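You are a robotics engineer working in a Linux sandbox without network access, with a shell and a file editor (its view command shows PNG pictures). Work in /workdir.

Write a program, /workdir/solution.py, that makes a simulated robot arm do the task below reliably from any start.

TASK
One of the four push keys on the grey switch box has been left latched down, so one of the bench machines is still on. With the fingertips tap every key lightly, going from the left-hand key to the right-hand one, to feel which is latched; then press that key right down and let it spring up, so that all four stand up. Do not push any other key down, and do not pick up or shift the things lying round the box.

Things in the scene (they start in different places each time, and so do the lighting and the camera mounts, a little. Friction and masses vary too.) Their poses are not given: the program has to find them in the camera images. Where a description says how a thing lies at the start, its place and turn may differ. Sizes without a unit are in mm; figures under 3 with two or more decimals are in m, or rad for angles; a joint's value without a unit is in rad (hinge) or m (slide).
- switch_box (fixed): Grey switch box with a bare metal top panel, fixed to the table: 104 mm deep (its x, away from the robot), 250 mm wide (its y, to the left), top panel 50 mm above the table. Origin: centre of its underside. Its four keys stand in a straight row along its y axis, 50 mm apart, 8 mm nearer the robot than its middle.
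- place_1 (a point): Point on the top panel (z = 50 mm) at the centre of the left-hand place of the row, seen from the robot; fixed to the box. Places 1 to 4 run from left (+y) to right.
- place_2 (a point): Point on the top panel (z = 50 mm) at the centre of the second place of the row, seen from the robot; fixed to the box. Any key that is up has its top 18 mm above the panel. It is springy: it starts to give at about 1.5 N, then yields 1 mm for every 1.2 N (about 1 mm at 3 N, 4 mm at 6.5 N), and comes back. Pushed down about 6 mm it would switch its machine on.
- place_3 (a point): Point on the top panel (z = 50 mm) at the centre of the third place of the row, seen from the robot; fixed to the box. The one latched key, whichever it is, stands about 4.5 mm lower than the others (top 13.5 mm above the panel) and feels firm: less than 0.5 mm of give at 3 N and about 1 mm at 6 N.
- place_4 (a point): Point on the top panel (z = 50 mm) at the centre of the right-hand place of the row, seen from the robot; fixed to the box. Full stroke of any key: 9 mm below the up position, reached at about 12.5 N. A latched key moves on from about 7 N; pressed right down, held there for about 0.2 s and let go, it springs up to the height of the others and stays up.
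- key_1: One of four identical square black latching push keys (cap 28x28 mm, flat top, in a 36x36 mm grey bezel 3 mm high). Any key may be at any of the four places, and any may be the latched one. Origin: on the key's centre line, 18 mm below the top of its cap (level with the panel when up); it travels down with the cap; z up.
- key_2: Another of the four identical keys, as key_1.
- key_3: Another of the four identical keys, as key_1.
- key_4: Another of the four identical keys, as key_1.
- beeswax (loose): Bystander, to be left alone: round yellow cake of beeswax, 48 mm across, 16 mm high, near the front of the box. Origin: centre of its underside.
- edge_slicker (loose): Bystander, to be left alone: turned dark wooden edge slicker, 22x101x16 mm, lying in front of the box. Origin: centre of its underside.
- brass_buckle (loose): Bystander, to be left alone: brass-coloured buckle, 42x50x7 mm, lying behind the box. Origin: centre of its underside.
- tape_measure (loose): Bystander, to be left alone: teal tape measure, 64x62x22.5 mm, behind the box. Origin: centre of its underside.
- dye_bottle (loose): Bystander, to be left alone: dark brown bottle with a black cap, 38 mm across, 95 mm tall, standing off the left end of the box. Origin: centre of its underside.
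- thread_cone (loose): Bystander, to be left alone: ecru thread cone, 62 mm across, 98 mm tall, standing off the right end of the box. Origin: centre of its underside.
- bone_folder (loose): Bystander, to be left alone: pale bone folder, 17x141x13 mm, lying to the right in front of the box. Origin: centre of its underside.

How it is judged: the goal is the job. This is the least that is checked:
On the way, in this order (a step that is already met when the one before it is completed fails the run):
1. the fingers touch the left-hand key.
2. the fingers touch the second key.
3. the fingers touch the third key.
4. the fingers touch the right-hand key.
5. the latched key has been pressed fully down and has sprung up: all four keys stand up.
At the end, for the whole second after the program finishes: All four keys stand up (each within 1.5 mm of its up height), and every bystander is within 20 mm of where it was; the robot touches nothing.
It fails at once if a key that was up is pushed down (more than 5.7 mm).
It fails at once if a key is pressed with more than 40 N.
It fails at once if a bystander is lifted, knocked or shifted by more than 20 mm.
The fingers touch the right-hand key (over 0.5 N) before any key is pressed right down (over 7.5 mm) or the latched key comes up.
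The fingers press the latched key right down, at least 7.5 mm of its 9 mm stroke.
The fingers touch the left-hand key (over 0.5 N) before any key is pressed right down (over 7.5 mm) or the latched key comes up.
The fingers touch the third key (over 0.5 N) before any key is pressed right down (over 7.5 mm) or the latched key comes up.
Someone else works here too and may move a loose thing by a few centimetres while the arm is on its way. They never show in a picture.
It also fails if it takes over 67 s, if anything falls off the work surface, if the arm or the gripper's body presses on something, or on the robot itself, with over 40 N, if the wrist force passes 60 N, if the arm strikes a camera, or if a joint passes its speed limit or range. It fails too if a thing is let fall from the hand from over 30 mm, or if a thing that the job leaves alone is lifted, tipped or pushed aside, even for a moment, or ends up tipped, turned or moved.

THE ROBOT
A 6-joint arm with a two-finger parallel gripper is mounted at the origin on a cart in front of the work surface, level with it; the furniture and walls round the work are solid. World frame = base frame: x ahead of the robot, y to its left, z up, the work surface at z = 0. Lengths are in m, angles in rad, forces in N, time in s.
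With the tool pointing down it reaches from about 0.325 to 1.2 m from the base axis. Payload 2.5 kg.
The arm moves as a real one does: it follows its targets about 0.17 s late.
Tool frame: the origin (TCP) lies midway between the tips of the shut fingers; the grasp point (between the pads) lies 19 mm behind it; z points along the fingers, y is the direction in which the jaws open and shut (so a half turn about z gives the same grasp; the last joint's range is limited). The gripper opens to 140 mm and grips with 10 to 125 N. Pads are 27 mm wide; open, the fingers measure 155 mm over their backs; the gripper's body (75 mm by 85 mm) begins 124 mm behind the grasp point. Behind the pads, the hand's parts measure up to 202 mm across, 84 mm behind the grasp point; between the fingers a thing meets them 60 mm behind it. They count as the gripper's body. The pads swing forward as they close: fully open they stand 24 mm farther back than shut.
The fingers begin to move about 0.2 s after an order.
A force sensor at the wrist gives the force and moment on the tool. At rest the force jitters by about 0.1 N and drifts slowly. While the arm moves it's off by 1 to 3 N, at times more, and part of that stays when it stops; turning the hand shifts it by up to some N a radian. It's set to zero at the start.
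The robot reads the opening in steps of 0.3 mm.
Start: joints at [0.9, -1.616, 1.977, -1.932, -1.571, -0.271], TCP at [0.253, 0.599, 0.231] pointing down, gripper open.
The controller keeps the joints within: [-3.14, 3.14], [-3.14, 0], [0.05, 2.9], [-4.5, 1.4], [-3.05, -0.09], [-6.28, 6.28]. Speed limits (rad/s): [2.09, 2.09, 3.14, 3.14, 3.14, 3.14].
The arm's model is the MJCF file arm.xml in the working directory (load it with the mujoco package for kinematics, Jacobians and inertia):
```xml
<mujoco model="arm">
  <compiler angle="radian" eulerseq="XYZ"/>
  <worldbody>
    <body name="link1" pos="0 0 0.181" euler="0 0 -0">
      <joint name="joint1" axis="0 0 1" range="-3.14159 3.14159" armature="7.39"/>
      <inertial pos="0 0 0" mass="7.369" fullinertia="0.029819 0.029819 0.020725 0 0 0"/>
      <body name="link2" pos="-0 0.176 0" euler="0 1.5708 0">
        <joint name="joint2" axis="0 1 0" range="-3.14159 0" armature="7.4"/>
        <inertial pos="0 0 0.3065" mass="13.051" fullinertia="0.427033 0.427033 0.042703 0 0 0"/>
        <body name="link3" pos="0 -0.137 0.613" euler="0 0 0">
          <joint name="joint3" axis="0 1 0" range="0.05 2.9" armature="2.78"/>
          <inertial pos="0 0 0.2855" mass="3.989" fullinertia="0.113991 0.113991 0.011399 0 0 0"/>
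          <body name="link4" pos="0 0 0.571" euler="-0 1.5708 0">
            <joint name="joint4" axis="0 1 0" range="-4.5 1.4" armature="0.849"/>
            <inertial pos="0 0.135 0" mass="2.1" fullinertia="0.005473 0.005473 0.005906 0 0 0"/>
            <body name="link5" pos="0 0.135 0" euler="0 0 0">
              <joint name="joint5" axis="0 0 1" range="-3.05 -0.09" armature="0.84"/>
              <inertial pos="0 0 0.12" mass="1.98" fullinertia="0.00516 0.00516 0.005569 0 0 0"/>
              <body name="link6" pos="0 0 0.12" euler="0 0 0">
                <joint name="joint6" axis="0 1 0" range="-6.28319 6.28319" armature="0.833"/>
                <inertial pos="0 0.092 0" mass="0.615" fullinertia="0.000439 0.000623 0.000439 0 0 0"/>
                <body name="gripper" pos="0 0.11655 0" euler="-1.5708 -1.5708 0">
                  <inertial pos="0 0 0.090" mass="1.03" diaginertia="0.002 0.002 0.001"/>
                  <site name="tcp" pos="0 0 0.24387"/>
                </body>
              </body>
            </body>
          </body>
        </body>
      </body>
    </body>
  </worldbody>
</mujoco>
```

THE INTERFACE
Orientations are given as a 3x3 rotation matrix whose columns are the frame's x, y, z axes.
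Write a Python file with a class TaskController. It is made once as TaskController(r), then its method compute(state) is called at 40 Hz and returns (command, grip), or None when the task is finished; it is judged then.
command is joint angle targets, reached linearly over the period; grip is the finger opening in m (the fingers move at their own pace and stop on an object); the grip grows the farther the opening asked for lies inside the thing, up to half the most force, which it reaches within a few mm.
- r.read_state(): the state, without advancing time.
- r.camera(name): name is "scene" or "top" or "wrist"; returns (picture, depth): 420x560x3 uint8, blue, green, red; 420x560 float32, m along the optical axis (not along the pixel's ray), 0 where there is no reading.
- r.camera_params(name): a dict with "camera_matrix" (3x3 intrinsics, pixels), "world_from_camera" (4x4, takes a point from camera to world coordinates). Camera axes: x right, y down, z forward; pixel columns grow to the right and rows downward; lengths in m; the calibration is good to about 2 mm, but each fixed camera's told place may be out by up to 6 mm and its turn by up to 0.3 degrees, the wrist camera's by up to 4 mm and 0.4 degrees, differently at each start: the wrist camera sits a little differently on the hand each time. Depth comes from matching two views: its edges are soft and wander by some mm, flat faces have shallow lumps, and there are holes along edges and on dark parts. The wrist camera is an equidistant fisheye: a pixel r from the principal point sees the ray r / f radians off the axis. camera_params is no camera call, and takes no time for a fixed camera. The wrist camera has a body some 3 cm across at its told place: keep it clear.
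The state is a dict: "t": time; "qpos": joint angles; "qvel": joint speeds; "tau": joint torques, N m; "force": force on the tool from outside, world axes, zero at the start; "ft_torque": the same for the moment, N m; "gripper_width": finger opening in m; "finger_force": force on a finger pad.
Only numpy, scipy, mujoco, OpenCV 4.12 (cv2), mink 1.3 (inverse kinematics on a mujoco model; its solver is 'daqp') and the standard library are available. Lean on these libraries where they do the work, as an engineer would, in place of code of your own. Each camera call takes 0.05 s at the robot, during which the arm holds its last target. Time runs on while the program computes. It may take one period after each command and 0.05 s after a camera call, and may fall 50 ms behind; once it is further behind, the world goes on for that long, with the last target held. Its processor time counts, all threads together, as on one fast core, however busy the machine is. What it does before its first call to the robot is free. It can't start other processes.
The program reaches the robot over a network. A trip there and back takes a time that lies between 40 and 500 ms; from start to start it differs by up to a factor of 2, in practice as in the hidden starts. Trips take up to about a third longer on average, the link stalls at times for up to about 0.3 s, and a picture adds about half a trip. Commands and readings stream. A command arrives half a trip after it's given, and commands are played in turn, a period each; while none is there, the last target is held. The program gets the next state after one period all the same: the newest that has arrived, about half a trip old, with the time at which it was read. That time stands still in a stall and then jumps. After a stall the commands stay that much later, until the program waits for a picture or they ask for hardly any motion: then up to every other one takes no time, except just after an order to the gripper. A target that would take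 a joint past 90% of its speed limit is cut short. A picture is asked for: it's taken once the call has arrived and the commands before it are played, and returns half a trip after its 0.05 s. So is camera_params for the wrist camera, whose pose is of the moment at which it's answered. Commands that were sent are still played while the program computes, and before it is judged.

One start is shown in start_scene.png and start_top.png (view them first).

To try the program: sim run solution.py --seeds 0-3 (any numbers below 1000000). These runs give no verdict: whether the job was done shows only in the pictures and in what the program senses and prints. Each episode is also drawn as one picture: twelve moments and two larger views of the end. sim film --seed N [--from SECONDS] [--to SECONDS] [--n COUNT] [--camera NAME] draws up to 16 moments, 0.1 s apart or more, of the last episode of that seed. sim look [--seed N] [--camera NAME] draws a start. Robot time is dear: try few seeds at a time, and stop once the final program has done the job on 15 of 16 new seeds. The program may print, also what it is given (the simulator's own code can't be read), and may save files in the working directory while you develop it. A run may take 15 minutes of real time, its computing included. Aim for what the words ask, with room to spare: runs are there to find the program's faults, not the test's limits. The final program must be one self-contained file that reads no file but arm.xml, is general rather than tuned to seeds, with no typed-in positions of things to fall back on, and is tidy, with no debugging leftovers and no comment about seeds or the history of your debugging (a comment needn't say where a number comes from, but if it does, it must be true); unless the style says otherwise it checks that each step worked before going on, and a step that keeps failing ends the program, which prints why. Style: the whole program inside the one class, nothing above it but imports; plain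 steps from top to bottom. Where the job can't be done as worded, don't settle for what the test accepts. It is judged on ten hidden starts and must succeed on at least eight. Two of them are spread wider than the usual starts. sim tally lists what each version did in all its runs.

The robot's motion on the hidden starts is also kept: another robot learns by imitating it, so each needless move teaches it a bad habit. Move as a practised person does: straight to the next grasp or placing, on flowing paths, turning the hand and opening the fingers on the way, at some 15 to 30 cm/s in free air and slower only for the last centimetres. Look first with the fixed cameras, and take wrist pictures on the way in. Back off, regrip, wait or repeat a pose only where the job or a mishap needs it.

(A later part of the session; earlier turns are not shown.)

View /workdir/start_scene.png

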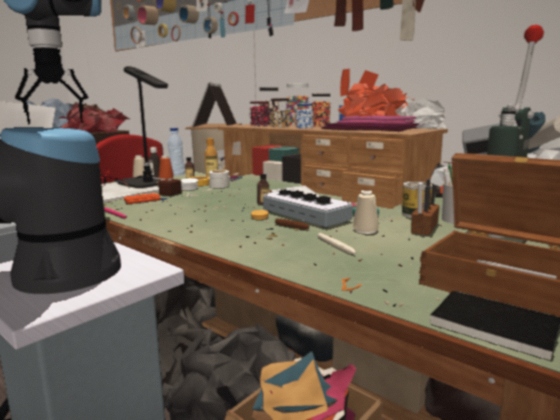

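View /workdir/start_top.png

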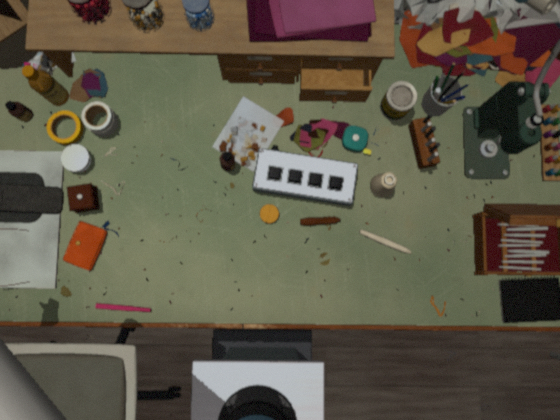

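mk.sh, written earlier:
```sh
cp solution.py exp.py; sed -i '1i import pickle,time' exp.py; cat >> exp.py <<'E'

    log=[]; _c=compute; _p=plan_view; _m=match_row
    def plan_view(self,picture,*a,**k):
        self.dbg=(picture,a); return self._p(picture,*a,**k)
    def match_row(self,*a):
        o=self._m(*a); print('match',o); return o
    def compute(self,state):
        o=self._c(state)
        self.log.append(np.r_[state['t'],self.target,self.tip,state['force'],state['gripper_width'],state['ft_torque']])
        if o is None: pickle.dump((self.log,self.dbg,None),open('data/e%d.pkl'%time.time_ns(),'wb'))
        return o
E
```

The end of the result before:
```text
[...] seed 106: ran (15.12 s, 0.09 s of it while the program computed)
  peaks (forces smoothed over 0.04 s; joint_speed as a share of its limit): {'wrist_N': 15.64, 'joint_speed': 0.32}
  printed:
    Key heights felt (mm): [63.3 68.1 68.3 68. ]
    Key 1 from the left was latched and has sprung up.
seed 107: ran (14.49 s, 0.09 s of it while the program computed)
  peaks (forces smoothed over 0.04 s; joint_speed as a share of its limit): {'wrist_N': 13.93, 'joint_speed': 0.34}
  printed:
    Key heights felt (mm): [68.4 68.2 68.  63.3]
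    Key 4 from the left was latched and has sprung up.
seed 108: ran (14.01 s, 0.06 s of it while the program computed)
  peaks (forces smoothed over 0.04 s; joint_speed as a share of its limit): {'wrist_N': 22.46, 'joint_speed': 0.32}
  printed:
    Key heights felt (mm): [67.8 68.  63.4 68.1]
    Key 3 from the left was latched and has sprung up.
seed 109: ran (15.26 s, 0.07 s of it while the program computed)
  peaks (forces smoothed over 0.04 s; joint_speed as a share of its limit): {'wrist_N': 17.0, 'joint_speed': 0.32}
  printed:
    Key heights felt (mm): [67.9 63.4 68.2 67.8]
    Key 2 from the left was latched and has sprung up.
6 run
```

```bash
cd /workdir; sim run solution.py --seeds 110-115 | grep -v drawn; python3 - <<'E'
import cv2,glob,numpy as np
t=[]
for s in range(100,116):
    im=cv2.imread(glob.glob(f'pics/film_*_{s}.png')[0])[760:1000,:600].copy();cv2.putText(im,str(s),(5,20),0,.7,(0,255,255),2);t.append(im)
t+= [t[0]*0]*2
cv2.imwrite('a.png',np.vstack([np.hstack(t[i:i+3]) for i in range(0,18,3)]))
E
sim tally
```

View /workdir/a.png

```text
seed 110: ran (15.56 s, 0.08 s of it while the program computed)
  peaks (forces smoothed over 0.04 s; joint_speed as a share of its limit): {'wrist_N': 14.11, 'joint_speed': 0.32}
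  printed:
    Key heights felt (mm): [63.4 67.9 68.1 68.1]
    Key 1 from the left was latched and has sprung up.
seed 111: ran (14.42 s, 0.09 s of it while the program computed)
  peaks (forces smoothed over 0.04 s; joint_speed as a share of its limit): {'wrist_N': 13.77, 'joint_speed': 0.34}
  printed:
    Key heights felt (mm): [68.  68.3 68.3 63.4]
    Key 4 from the left was latched and has sprung up.
seed 112: ran (14.16 s, 0.07 s of it while the program computed)
  peaks (forces smoothed over 0.04 s; joint_speed as a share of its limit): {'wrist_N': 14.0, 'joint_speed': 0.31}
  printed:
    Key heights felt (mm): [68.1 68.3 63.3 68.1]
    Key 3 from the left was latched and has sprung up.
seed 113: ran (15.42 s, 0.08 s of it while the program computed)
  peaks (forces smoothed over 0.04 s; joint_speed as a share of its limit): {'wrist_N': 19.81, 'joint_speed': 0.33}
  printed:
    Key heights felt (mm): [63.4 67.9 67.8 68.1]
    Key 1 from the left was latched and has sprung up.
seed 114: ran (14.65 s, 0.06 s of it while the program computed)
  peaks (forces smoothed over 0.04 s; joint_speed as a share of its limit): {'wrist_N': 15.92, 'joint_speed': 0.36}
  printed:
    Key heights felt (mm): [68.1 63.4 68.  68.2]
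    Key 2 from the left was latched and has sprung up.
seed 115: ran (14.41 s, 0.07 s of it while the program computed)
  peaks (forces smoothed over 0.04 s; joint_speed as a share of its limit): {'wrist_N': 17.8, 'joint_speed': 0.34}
  printed:
    Key heights felt (mm): [67.7 68.  63.3 68.1]
    Key 3 from the left was latched and has sprung up.
6 run
version 1, grab.py: 6 runs, on seeds 0-5; peak wrist force 0 N, highest fall 0 mm, largest shift of a thing to be left alone 0 mm
version 2, exp.py: 2 runs, on seeds 0-1; peak wrist force 8 N, highest fall 0 mm, largest shift of a thing to be left alone 1 mm
version 3, exp.py: 3 runs, on seeds 2-4; peak wrist force 14 N, highest fall 11 mm, largest shift of a thing to be left alone 39 mm
version 4, solution.py as it stands: 16 runs, on seeds 100-115; peak wrist force 22 N, highest fall 12 mm, largest shift of a thing to be left alone 42 mm
```

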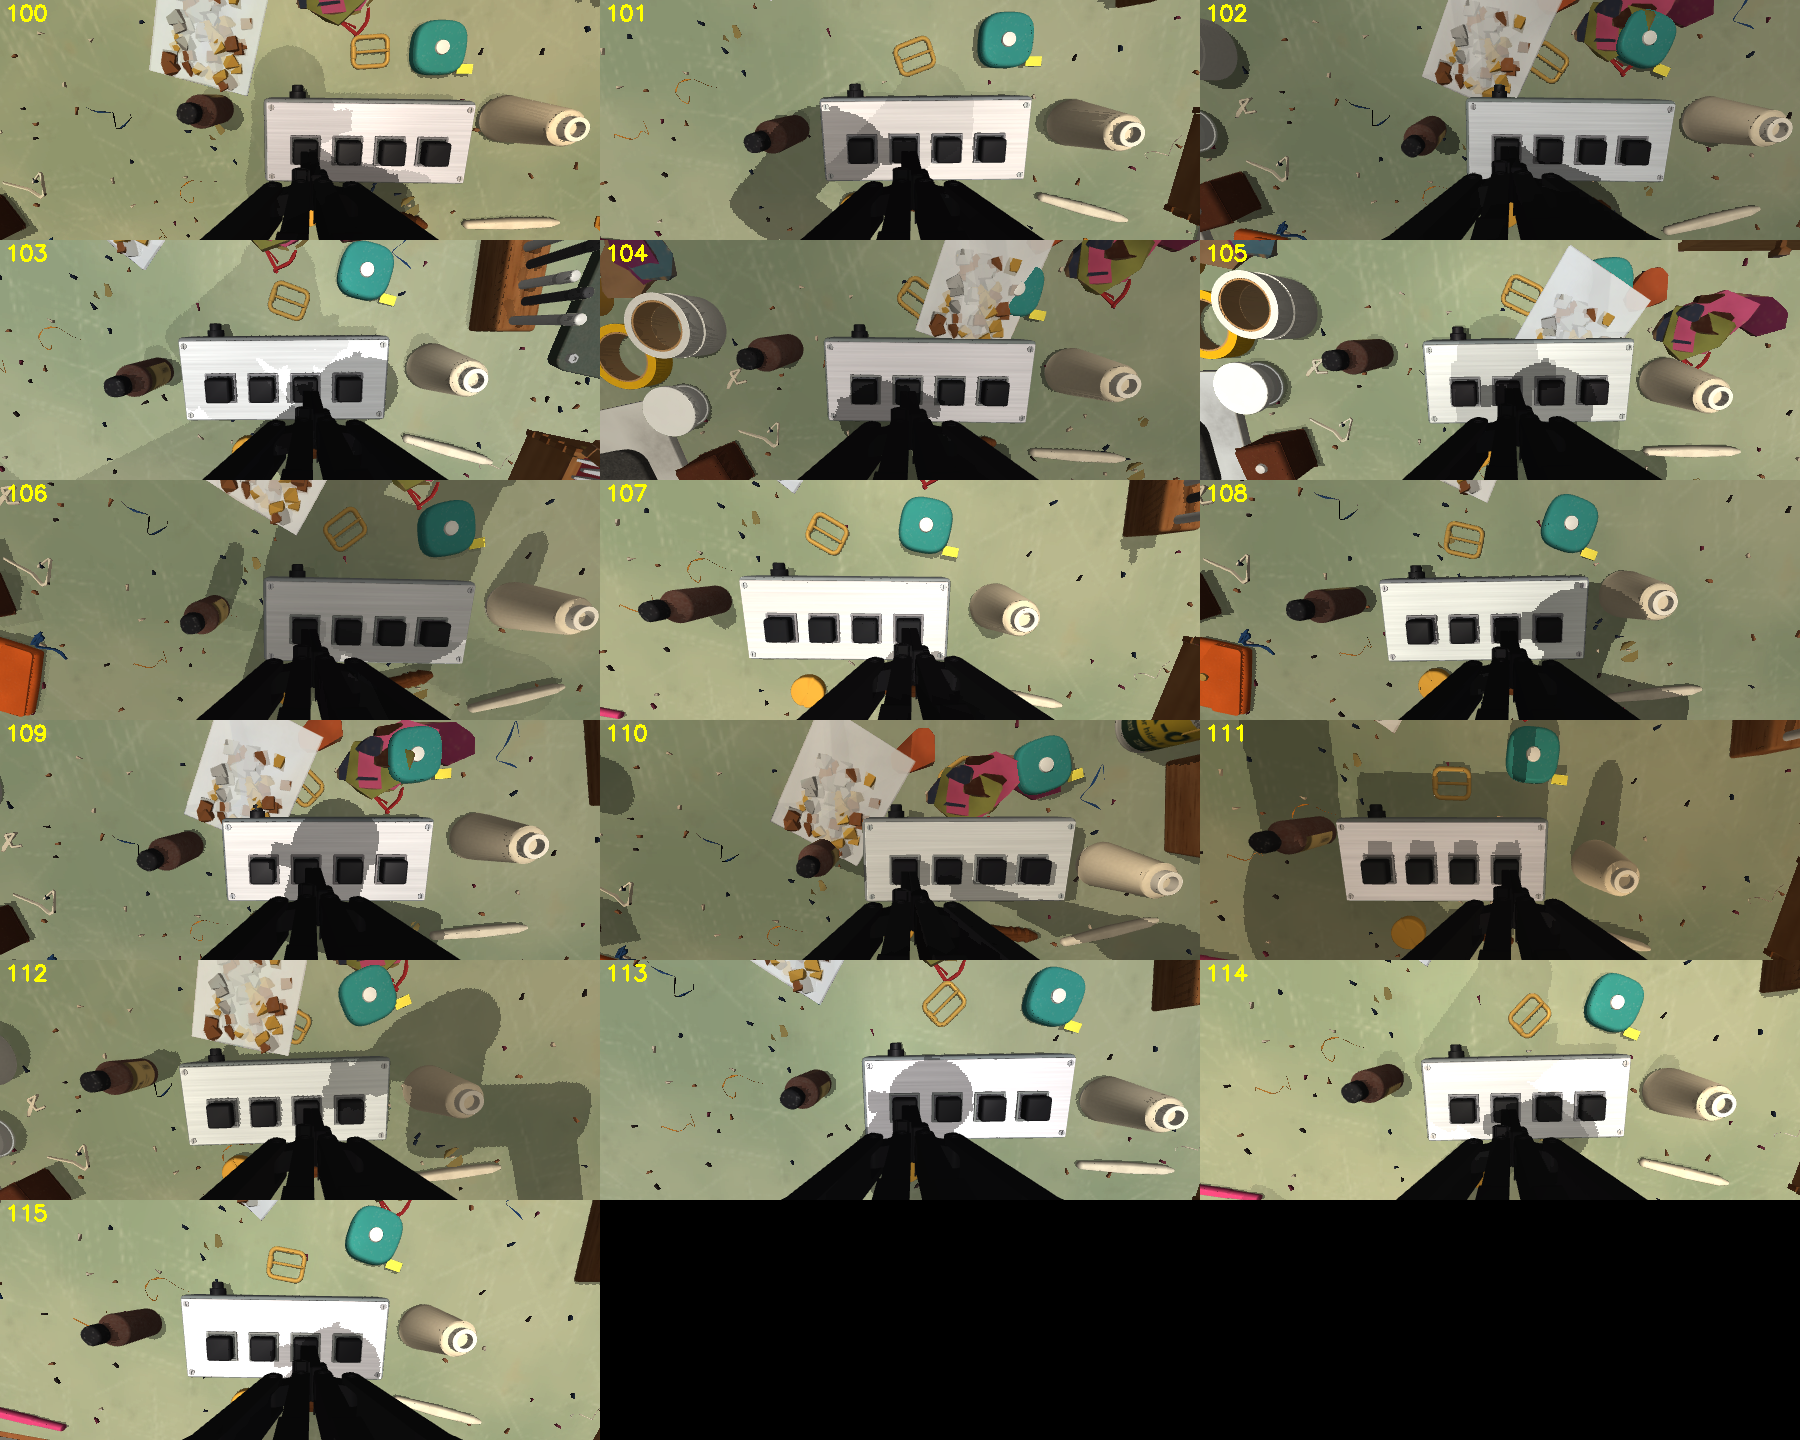

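```bash
cd /workdir; for s in 2 3 4; do sim film --seed $s --from 0 --to 6 --n 16 --camera top; done; python3 -c "
import cv2,glob
for f in glob.glob('pics/part*'): print(f,cv2.imread(f).shape)"
```

```text
picture: /workdir/pics/part_1_2.png
picture: /workdir/pics/part_2_3.png
picture: /workdir/pics/part_3_4.png
pics/part_2_3.png (900, 1200, 3)
pics/part_1_2.png (900, 1200, 3)
pics/part_0_4.png (675, 1200, 3)
pics/part_3_4.png (900, 1200, 3)
```

```bash
cd /workdir; python3 - <<'E'
import cv2,numpy as np
rows=[]
for f in ['pics/part_1_2.png','pics/part_2_3.png','pics/part_3_4.png']:
    im=cv2.imread(f);T=[im[i//4*225:i//4*225+225,i%4*300:i%4*300+300] for i in range(16)]
    for k in (0,1):
        rows.append(np.hstack([cv2.resize(np.vstack([t[:14,:130],t[55:180,110:240] if '_4' not in f else t[55:180,70:200]]),None,fx=1.8,fy=1.8,interpolation=cv2.INTER_CUBIC) for t in T[k*8:k*8+8]]))
cv2.imwrite('a.png',np.vstack(rows))
E
```

View /workdir/a.png

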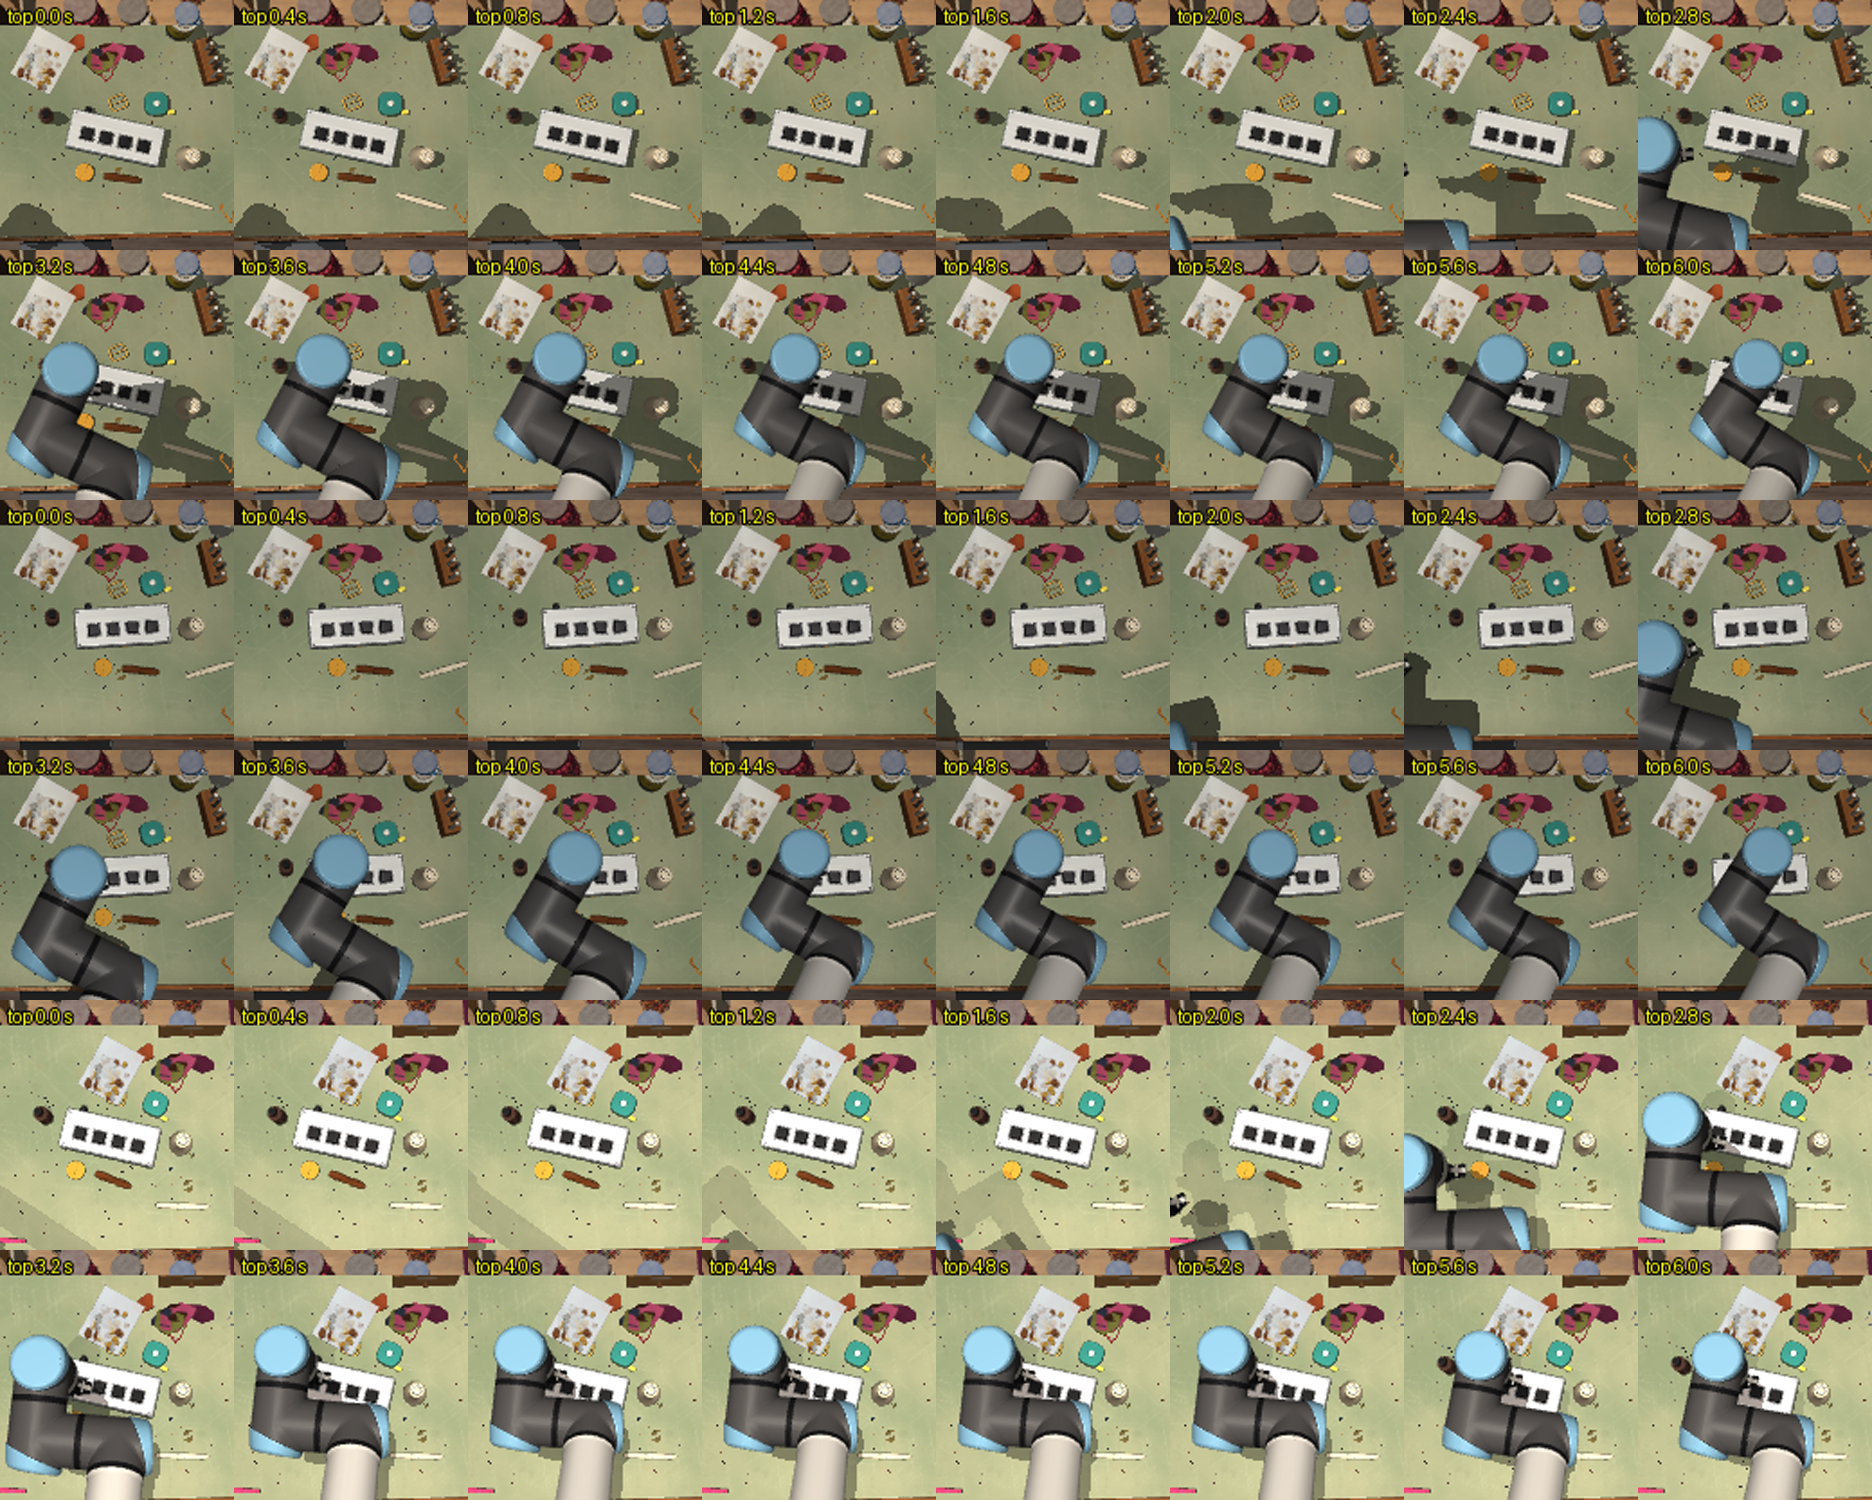

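```bash
cd /workdir; for s in 2 3 4; do sim film --seed $s --from 0 --to 14.3 --n 16 --camera scene;sim film --seed $s --from 6 --to 14.3 --n 8 --camera top; done; python3 - <<'E'
import cv2,numpy as np
rows=[]
for k,s in enumerate([2,3,4]):
    im=cv2.imread(f'pics/part_{4+2*k}_{s}.png');T=[im[i//4*225:i//4*225+225,i%4*300:i%4*300+300] for i in range(16)]
    for j in (0,1): rows.append(np.hstack([cv2.resize(np.vstack([t[:14,:130],t[85:160,120:250] if s!=4 else t[85:160,90:220]]),None,fx=1.8,fy=1.8,interpolation=cv2.INTER_CUBIC) for t in T[j*8:j*8+8]]))
    im=cv2.imread(f'pics/part_{5+2*k}_{s}.png');w=im.shape[1]//300;T=[im[i//w*225:i//w*225+225,i%w*300:i%w*300+300] for i in range(8)]
    rows.append(np.hstack([cv2.resize(np.vstack([t[:14,:130],t[55:180,110:240] if s!=4 else t[55:180,70:200]]),None,fx=1.8,fy=1.8,interpolation=cv2.INTER_CUBIC) for t in T]))
cv2.imwrite('a.png',np.vstack(rows))
E
```

View /workdir/a.png

```text
picture: /workdir/pics/part_4_2.png
picture: /workdir/pics/part_5_2.png
picture: /workdir/pics/part_6_3.png
picture: /workdir/pics/part_7_3.png
picture: /workdir/pics/part_8_4.png
picture: /workdir/pics/part_9_4.png
```

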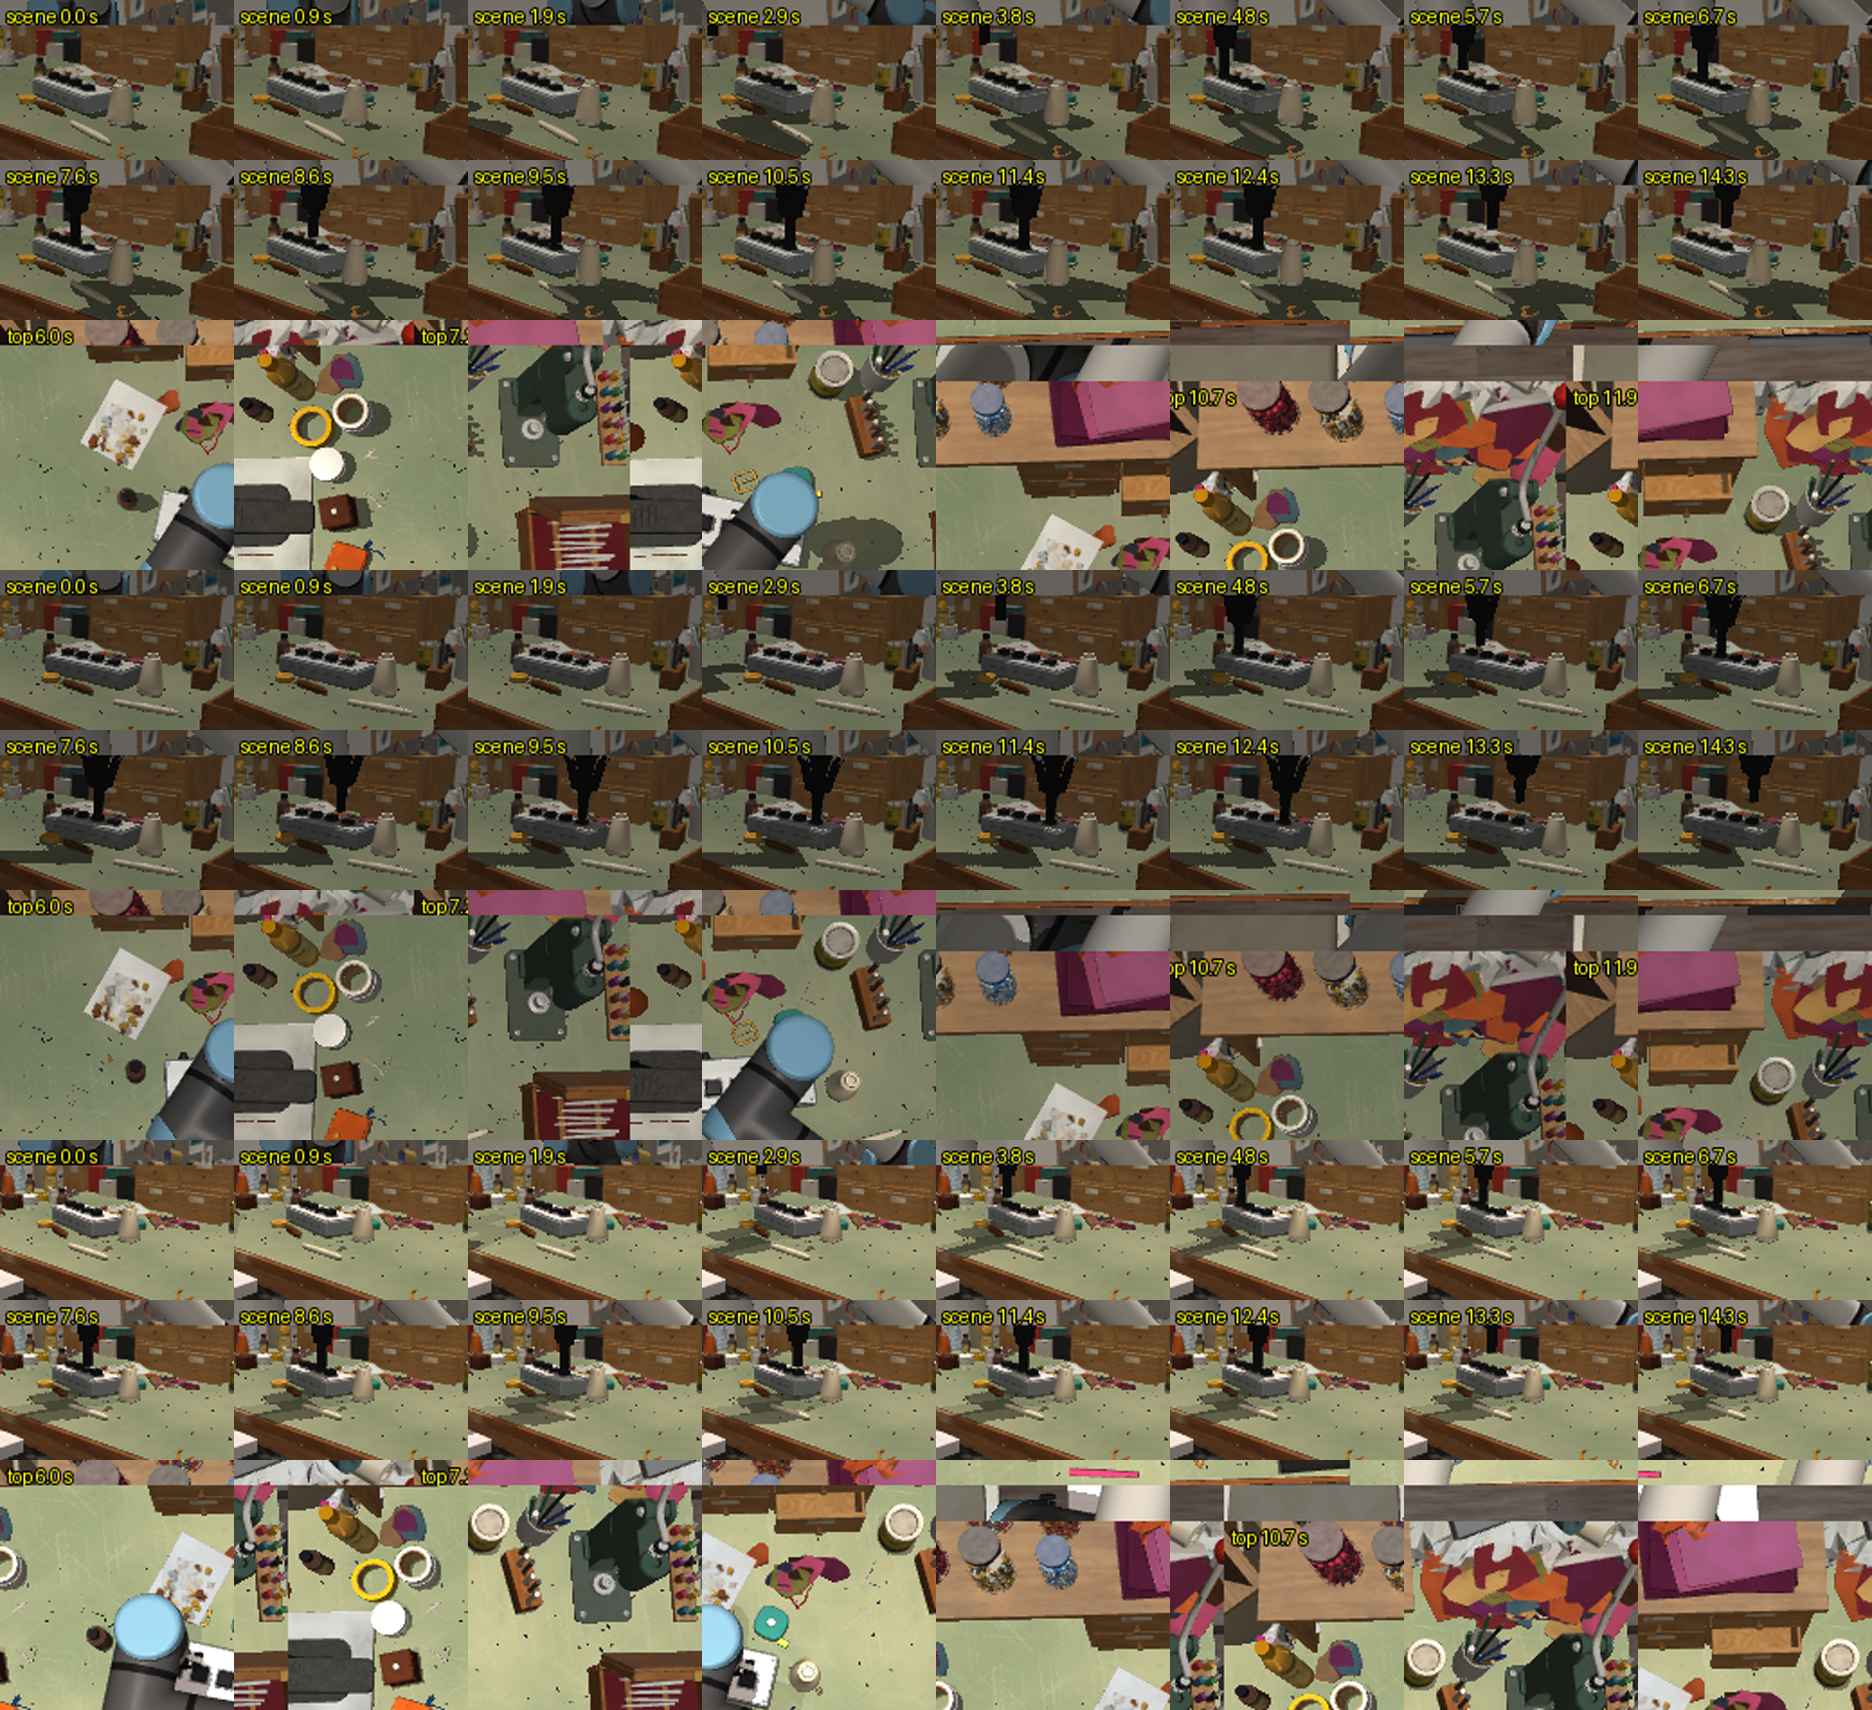

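```bash
cd /workdir; cat > cmp.py <<'E'
import cv2,numpy as np,subprocess,sys
rows=[]
for s in sys.argv[1:]:
    r=[]
    for c in ['top','scene']:
        f=subprocess.run(f'sim film --seed {s} --n 2 --camera {c}',shell=True,capture_output=True,text=True).stdout.split()[-1]
        im=cv2.imread(f);h,w=im.shape[:2];a,b=im[:,:w//2],im[:,w//2:]
        print(s,f,im.shape)
        if c=='top': r+=[a]
        g=lambda x:cv2.cvtColor(x,cv2.COLOR_BGR2GRAY)
        r.append(np.dstack([g(a),g(a),g(b)]))
    rows.append(np.hstack(r))
cv2.imwrite('a.png',np.vstack(rows))
E
python3 cmp.py 2 3 4
```

View /workdir/a.png

```text
2 /workdir/pics/part_10_2.png (450, 1200, 3)
2 /workdir/pics/part_11_2.png (450, 1200, 3)
3 /workdir/pics/part_12_3.png (450, 1200, 3)
3 /workdir/pics/part_13_3.png (450, 1200, 3)
4 /workdir/pics/part_14_4.png (450, 1200, 3)
4 /workdir/pics/part_15_4.png (450, 1200, 3)
```

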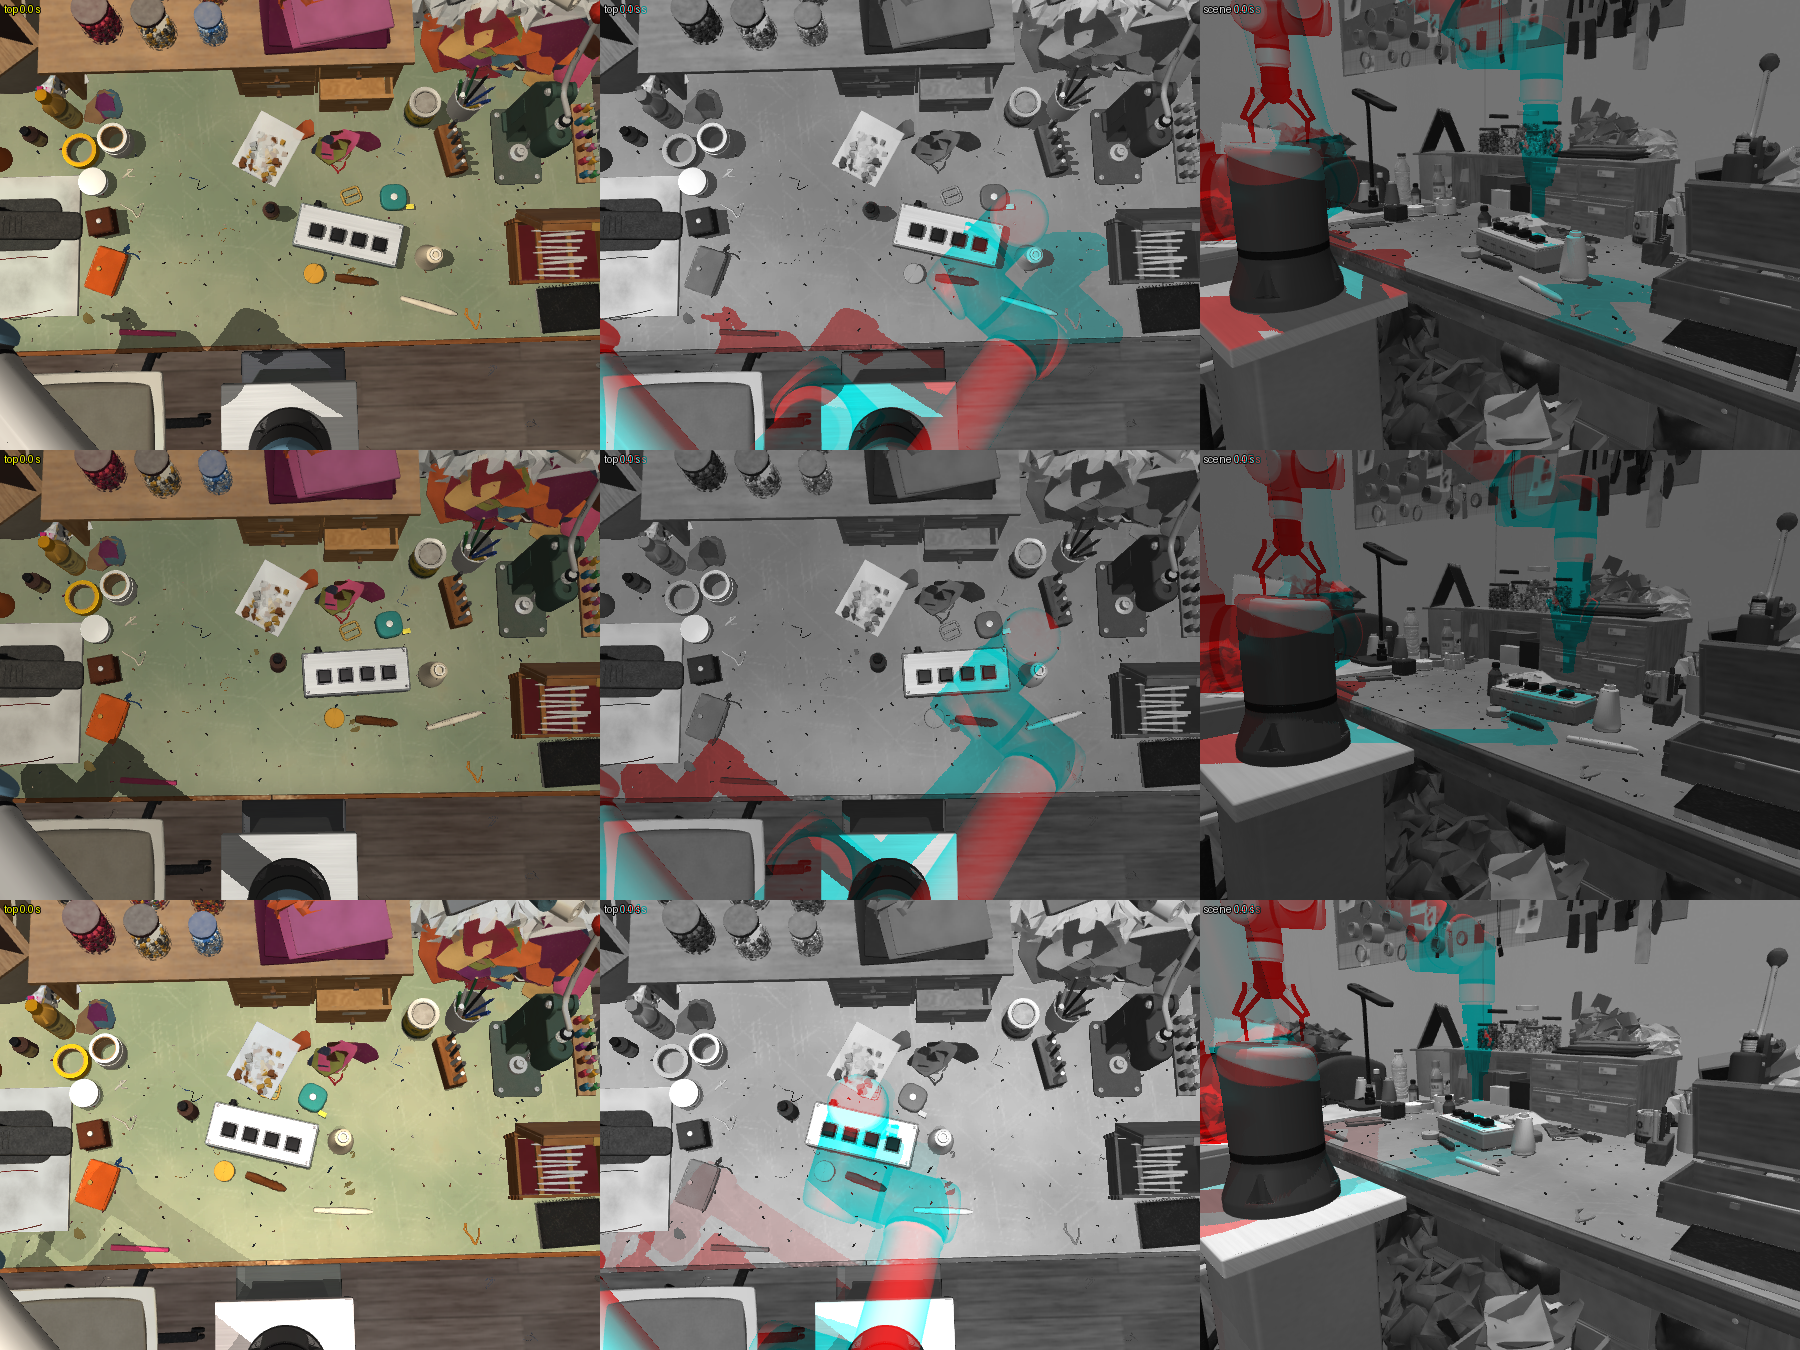

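```bash
cd /workdir; (cat solution.py; echo "# full job") > full.py; sed 's/^        # 5. The latched key is.*/        yield from self.lift_clear(); return/' solution.py > taps.py; sim run full.py --seeds 0 | grep -v drawn; sim run taps.py --seeds 2-4 | grep -v drawn; sim tally
```

```text
seed 0: ran (15.54 s, 0.08 s of it while the program computed)
  peaks (forces smoothed over 0.04 s; joint_speed as a share of its limit): {'wrist_N': 15.48, 'joint_speed': 0.33}
  printed:
    Key heights felt (mm): [68.1 63.4 68.3 68. ]
    Key 2 from the left was latched and has sprung up.
1 run
seed 2: ran (12.37 s, 0.08 s of it while the program computed)
  peaks (forces smoothed over 0.04 s; joint_speed as a share of its limit): {'wrist_N': 3.96, 'joint_speed': 0.33}
  printed:
    Key heights felt (mm): [67.8 67.8 68.3 63.3]
seed 3: ran (12.26 s, 0.1 s of it while the program computed)
  peaks (forces smoothed over 0.04 s; joint_speed as a share of its limit): {'wrist_N': 3.71, 'joint_speed': 0.33}
  printed:
    Key heights felt (mm): [68.  68.  67.9 63.3]
seed 4: ran (12.13 s, 0.09 s of it while the program computed)
  peaks (forces smoothed over 0.04 s; joint_speed as a share of its limit): {'wrist_N': 4.25, 'joint_speed': 0.31}
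  printed:
    Key heights felt (mm): [68.2 68.2 63.3 67.9]
3 run
version 1, grab.py: 6 runs, on seeds 0-5; peak wrist force 0 N, highest fall 0 mm, largest shift of a thing to be left alone 0 mm
version 2, exp.py: 2 runs, on seeds 0-1; peak wrist force 8 N, highest fall 0 mm, largest shift of a thing to be left alone 1 mm
version 3, exp.py: 3 runs, on seeds 2-4; peak wrist force 14 N, highest fall 11 mm, largest shift of a thing to be left alone 39 mm
version 4, solution.py as it stands: 16 runs, on seeds 100-115; peak wrist force 22 N, highest fall 12 mm, largest shift of a thing to be left alone 42 mm
version 5, full.py: 1 runs, on seeds 0; peak wrist force 16 N, highest fall 11 mm, largest shift of a thing to be left alone 44 mm
version 6, taps.py: 3 runs, on seeds 2-4; peak wrist force 4 N, highest fall 0 mm, largest shift of a thing to be left alone 0 mm
```

```bash
cd /workdir; cat > cmp.py <<'E'
import cv2,numpy as np,subprocess,sys
T=[]
for s in [0]+list(range(100,116)):
    r=[]
    for c in ['top','scene']:
        f=subprocess.run(f'sim film --seed {s} --n 2 --camera {c}',shell=True,capture_output=True,text=True).stdout.split()[-1]
        im=cv2.imread(f);a,b=im[:,:600],im[:,600:]
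        g=lambda x:cv2.cvtColor(x,cv2.COLOR_BGR2GRAY)
        o=np.dstack([g(a),g(a),g(b)])
        r.append(o[110:350,150:490] if c=='top' else cv2.convertScaleAbs(cv2.resize(o[180:320,210:450],(290,240)),alpha=1.4))
    t=np.hstack(r);cv2.putText(t,str(s),(5,20),0,.7,(0,255,255),2);T.append(t)
T.append(T[0]*0)
cv2.imwrite('a.png',np.vstack([np.hstack(T[i:i+3]) for i in range(0,18,3)]))
E
python3 cmp.py
```

View /workdir/a.png

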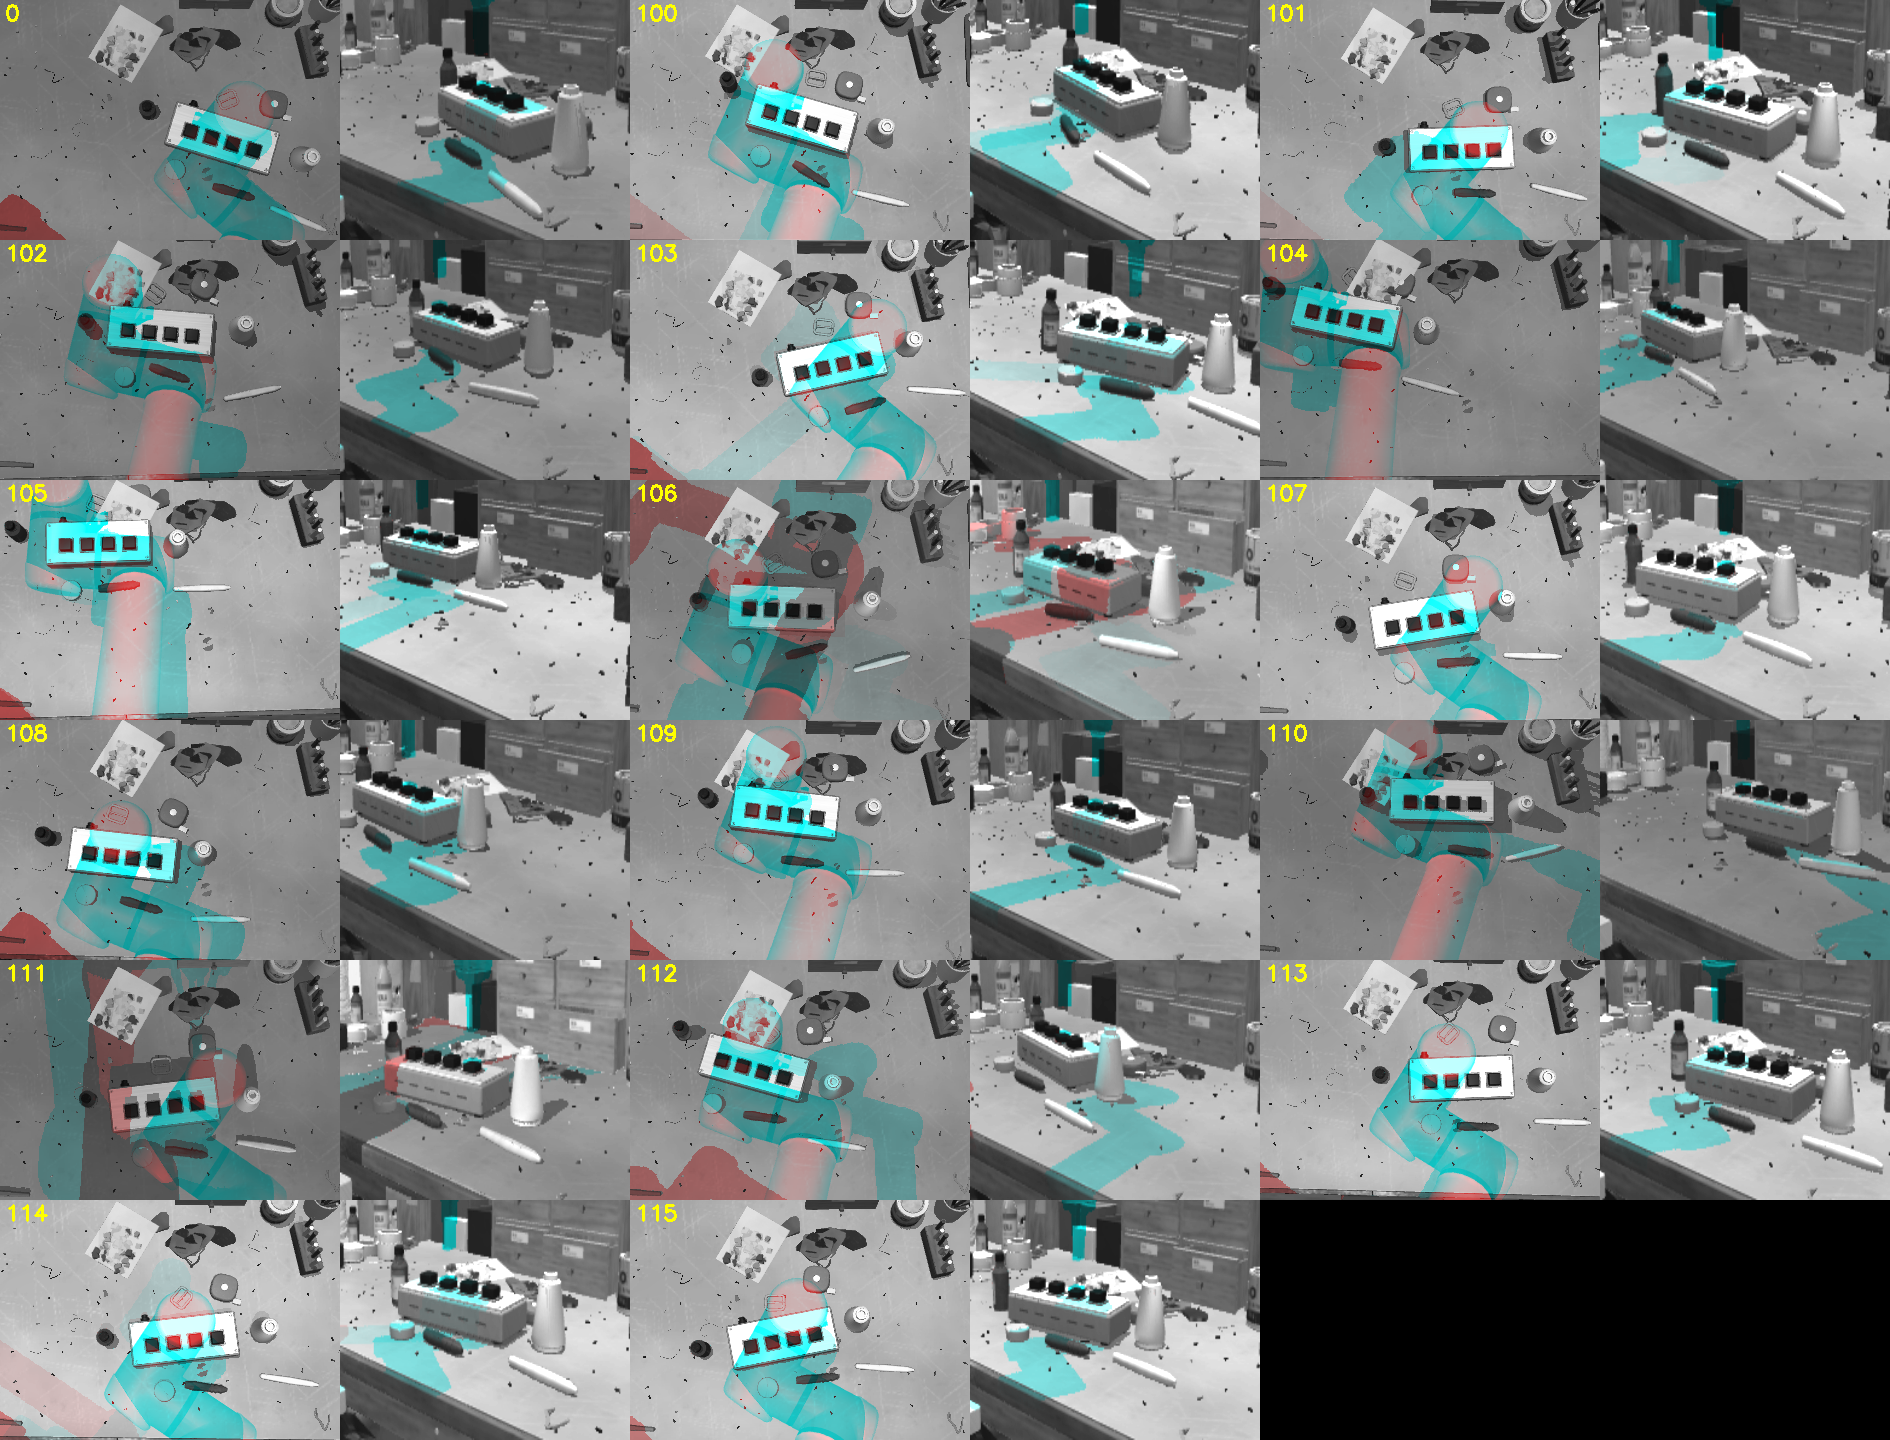

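```bash
cd /workdir; rm -rf data __pycache__ a.png b.png cmp.py exp.py full.py taps.py grab.py mk.sh pl.py t1.py v.py v2.py; ls; sim tally | grep solution; grep -nE "seed|dbg|pickle|open\(" solution.py
```

```text
arm.xml
pics
solution.py
start_scene.png
start_top.png
version 4, solution.py as it stands: 16 runs, on seeds 100-115; peak wrist force 22 N, highest fall 12 mm, largest shift of a thing to be left alone 42 mm
```

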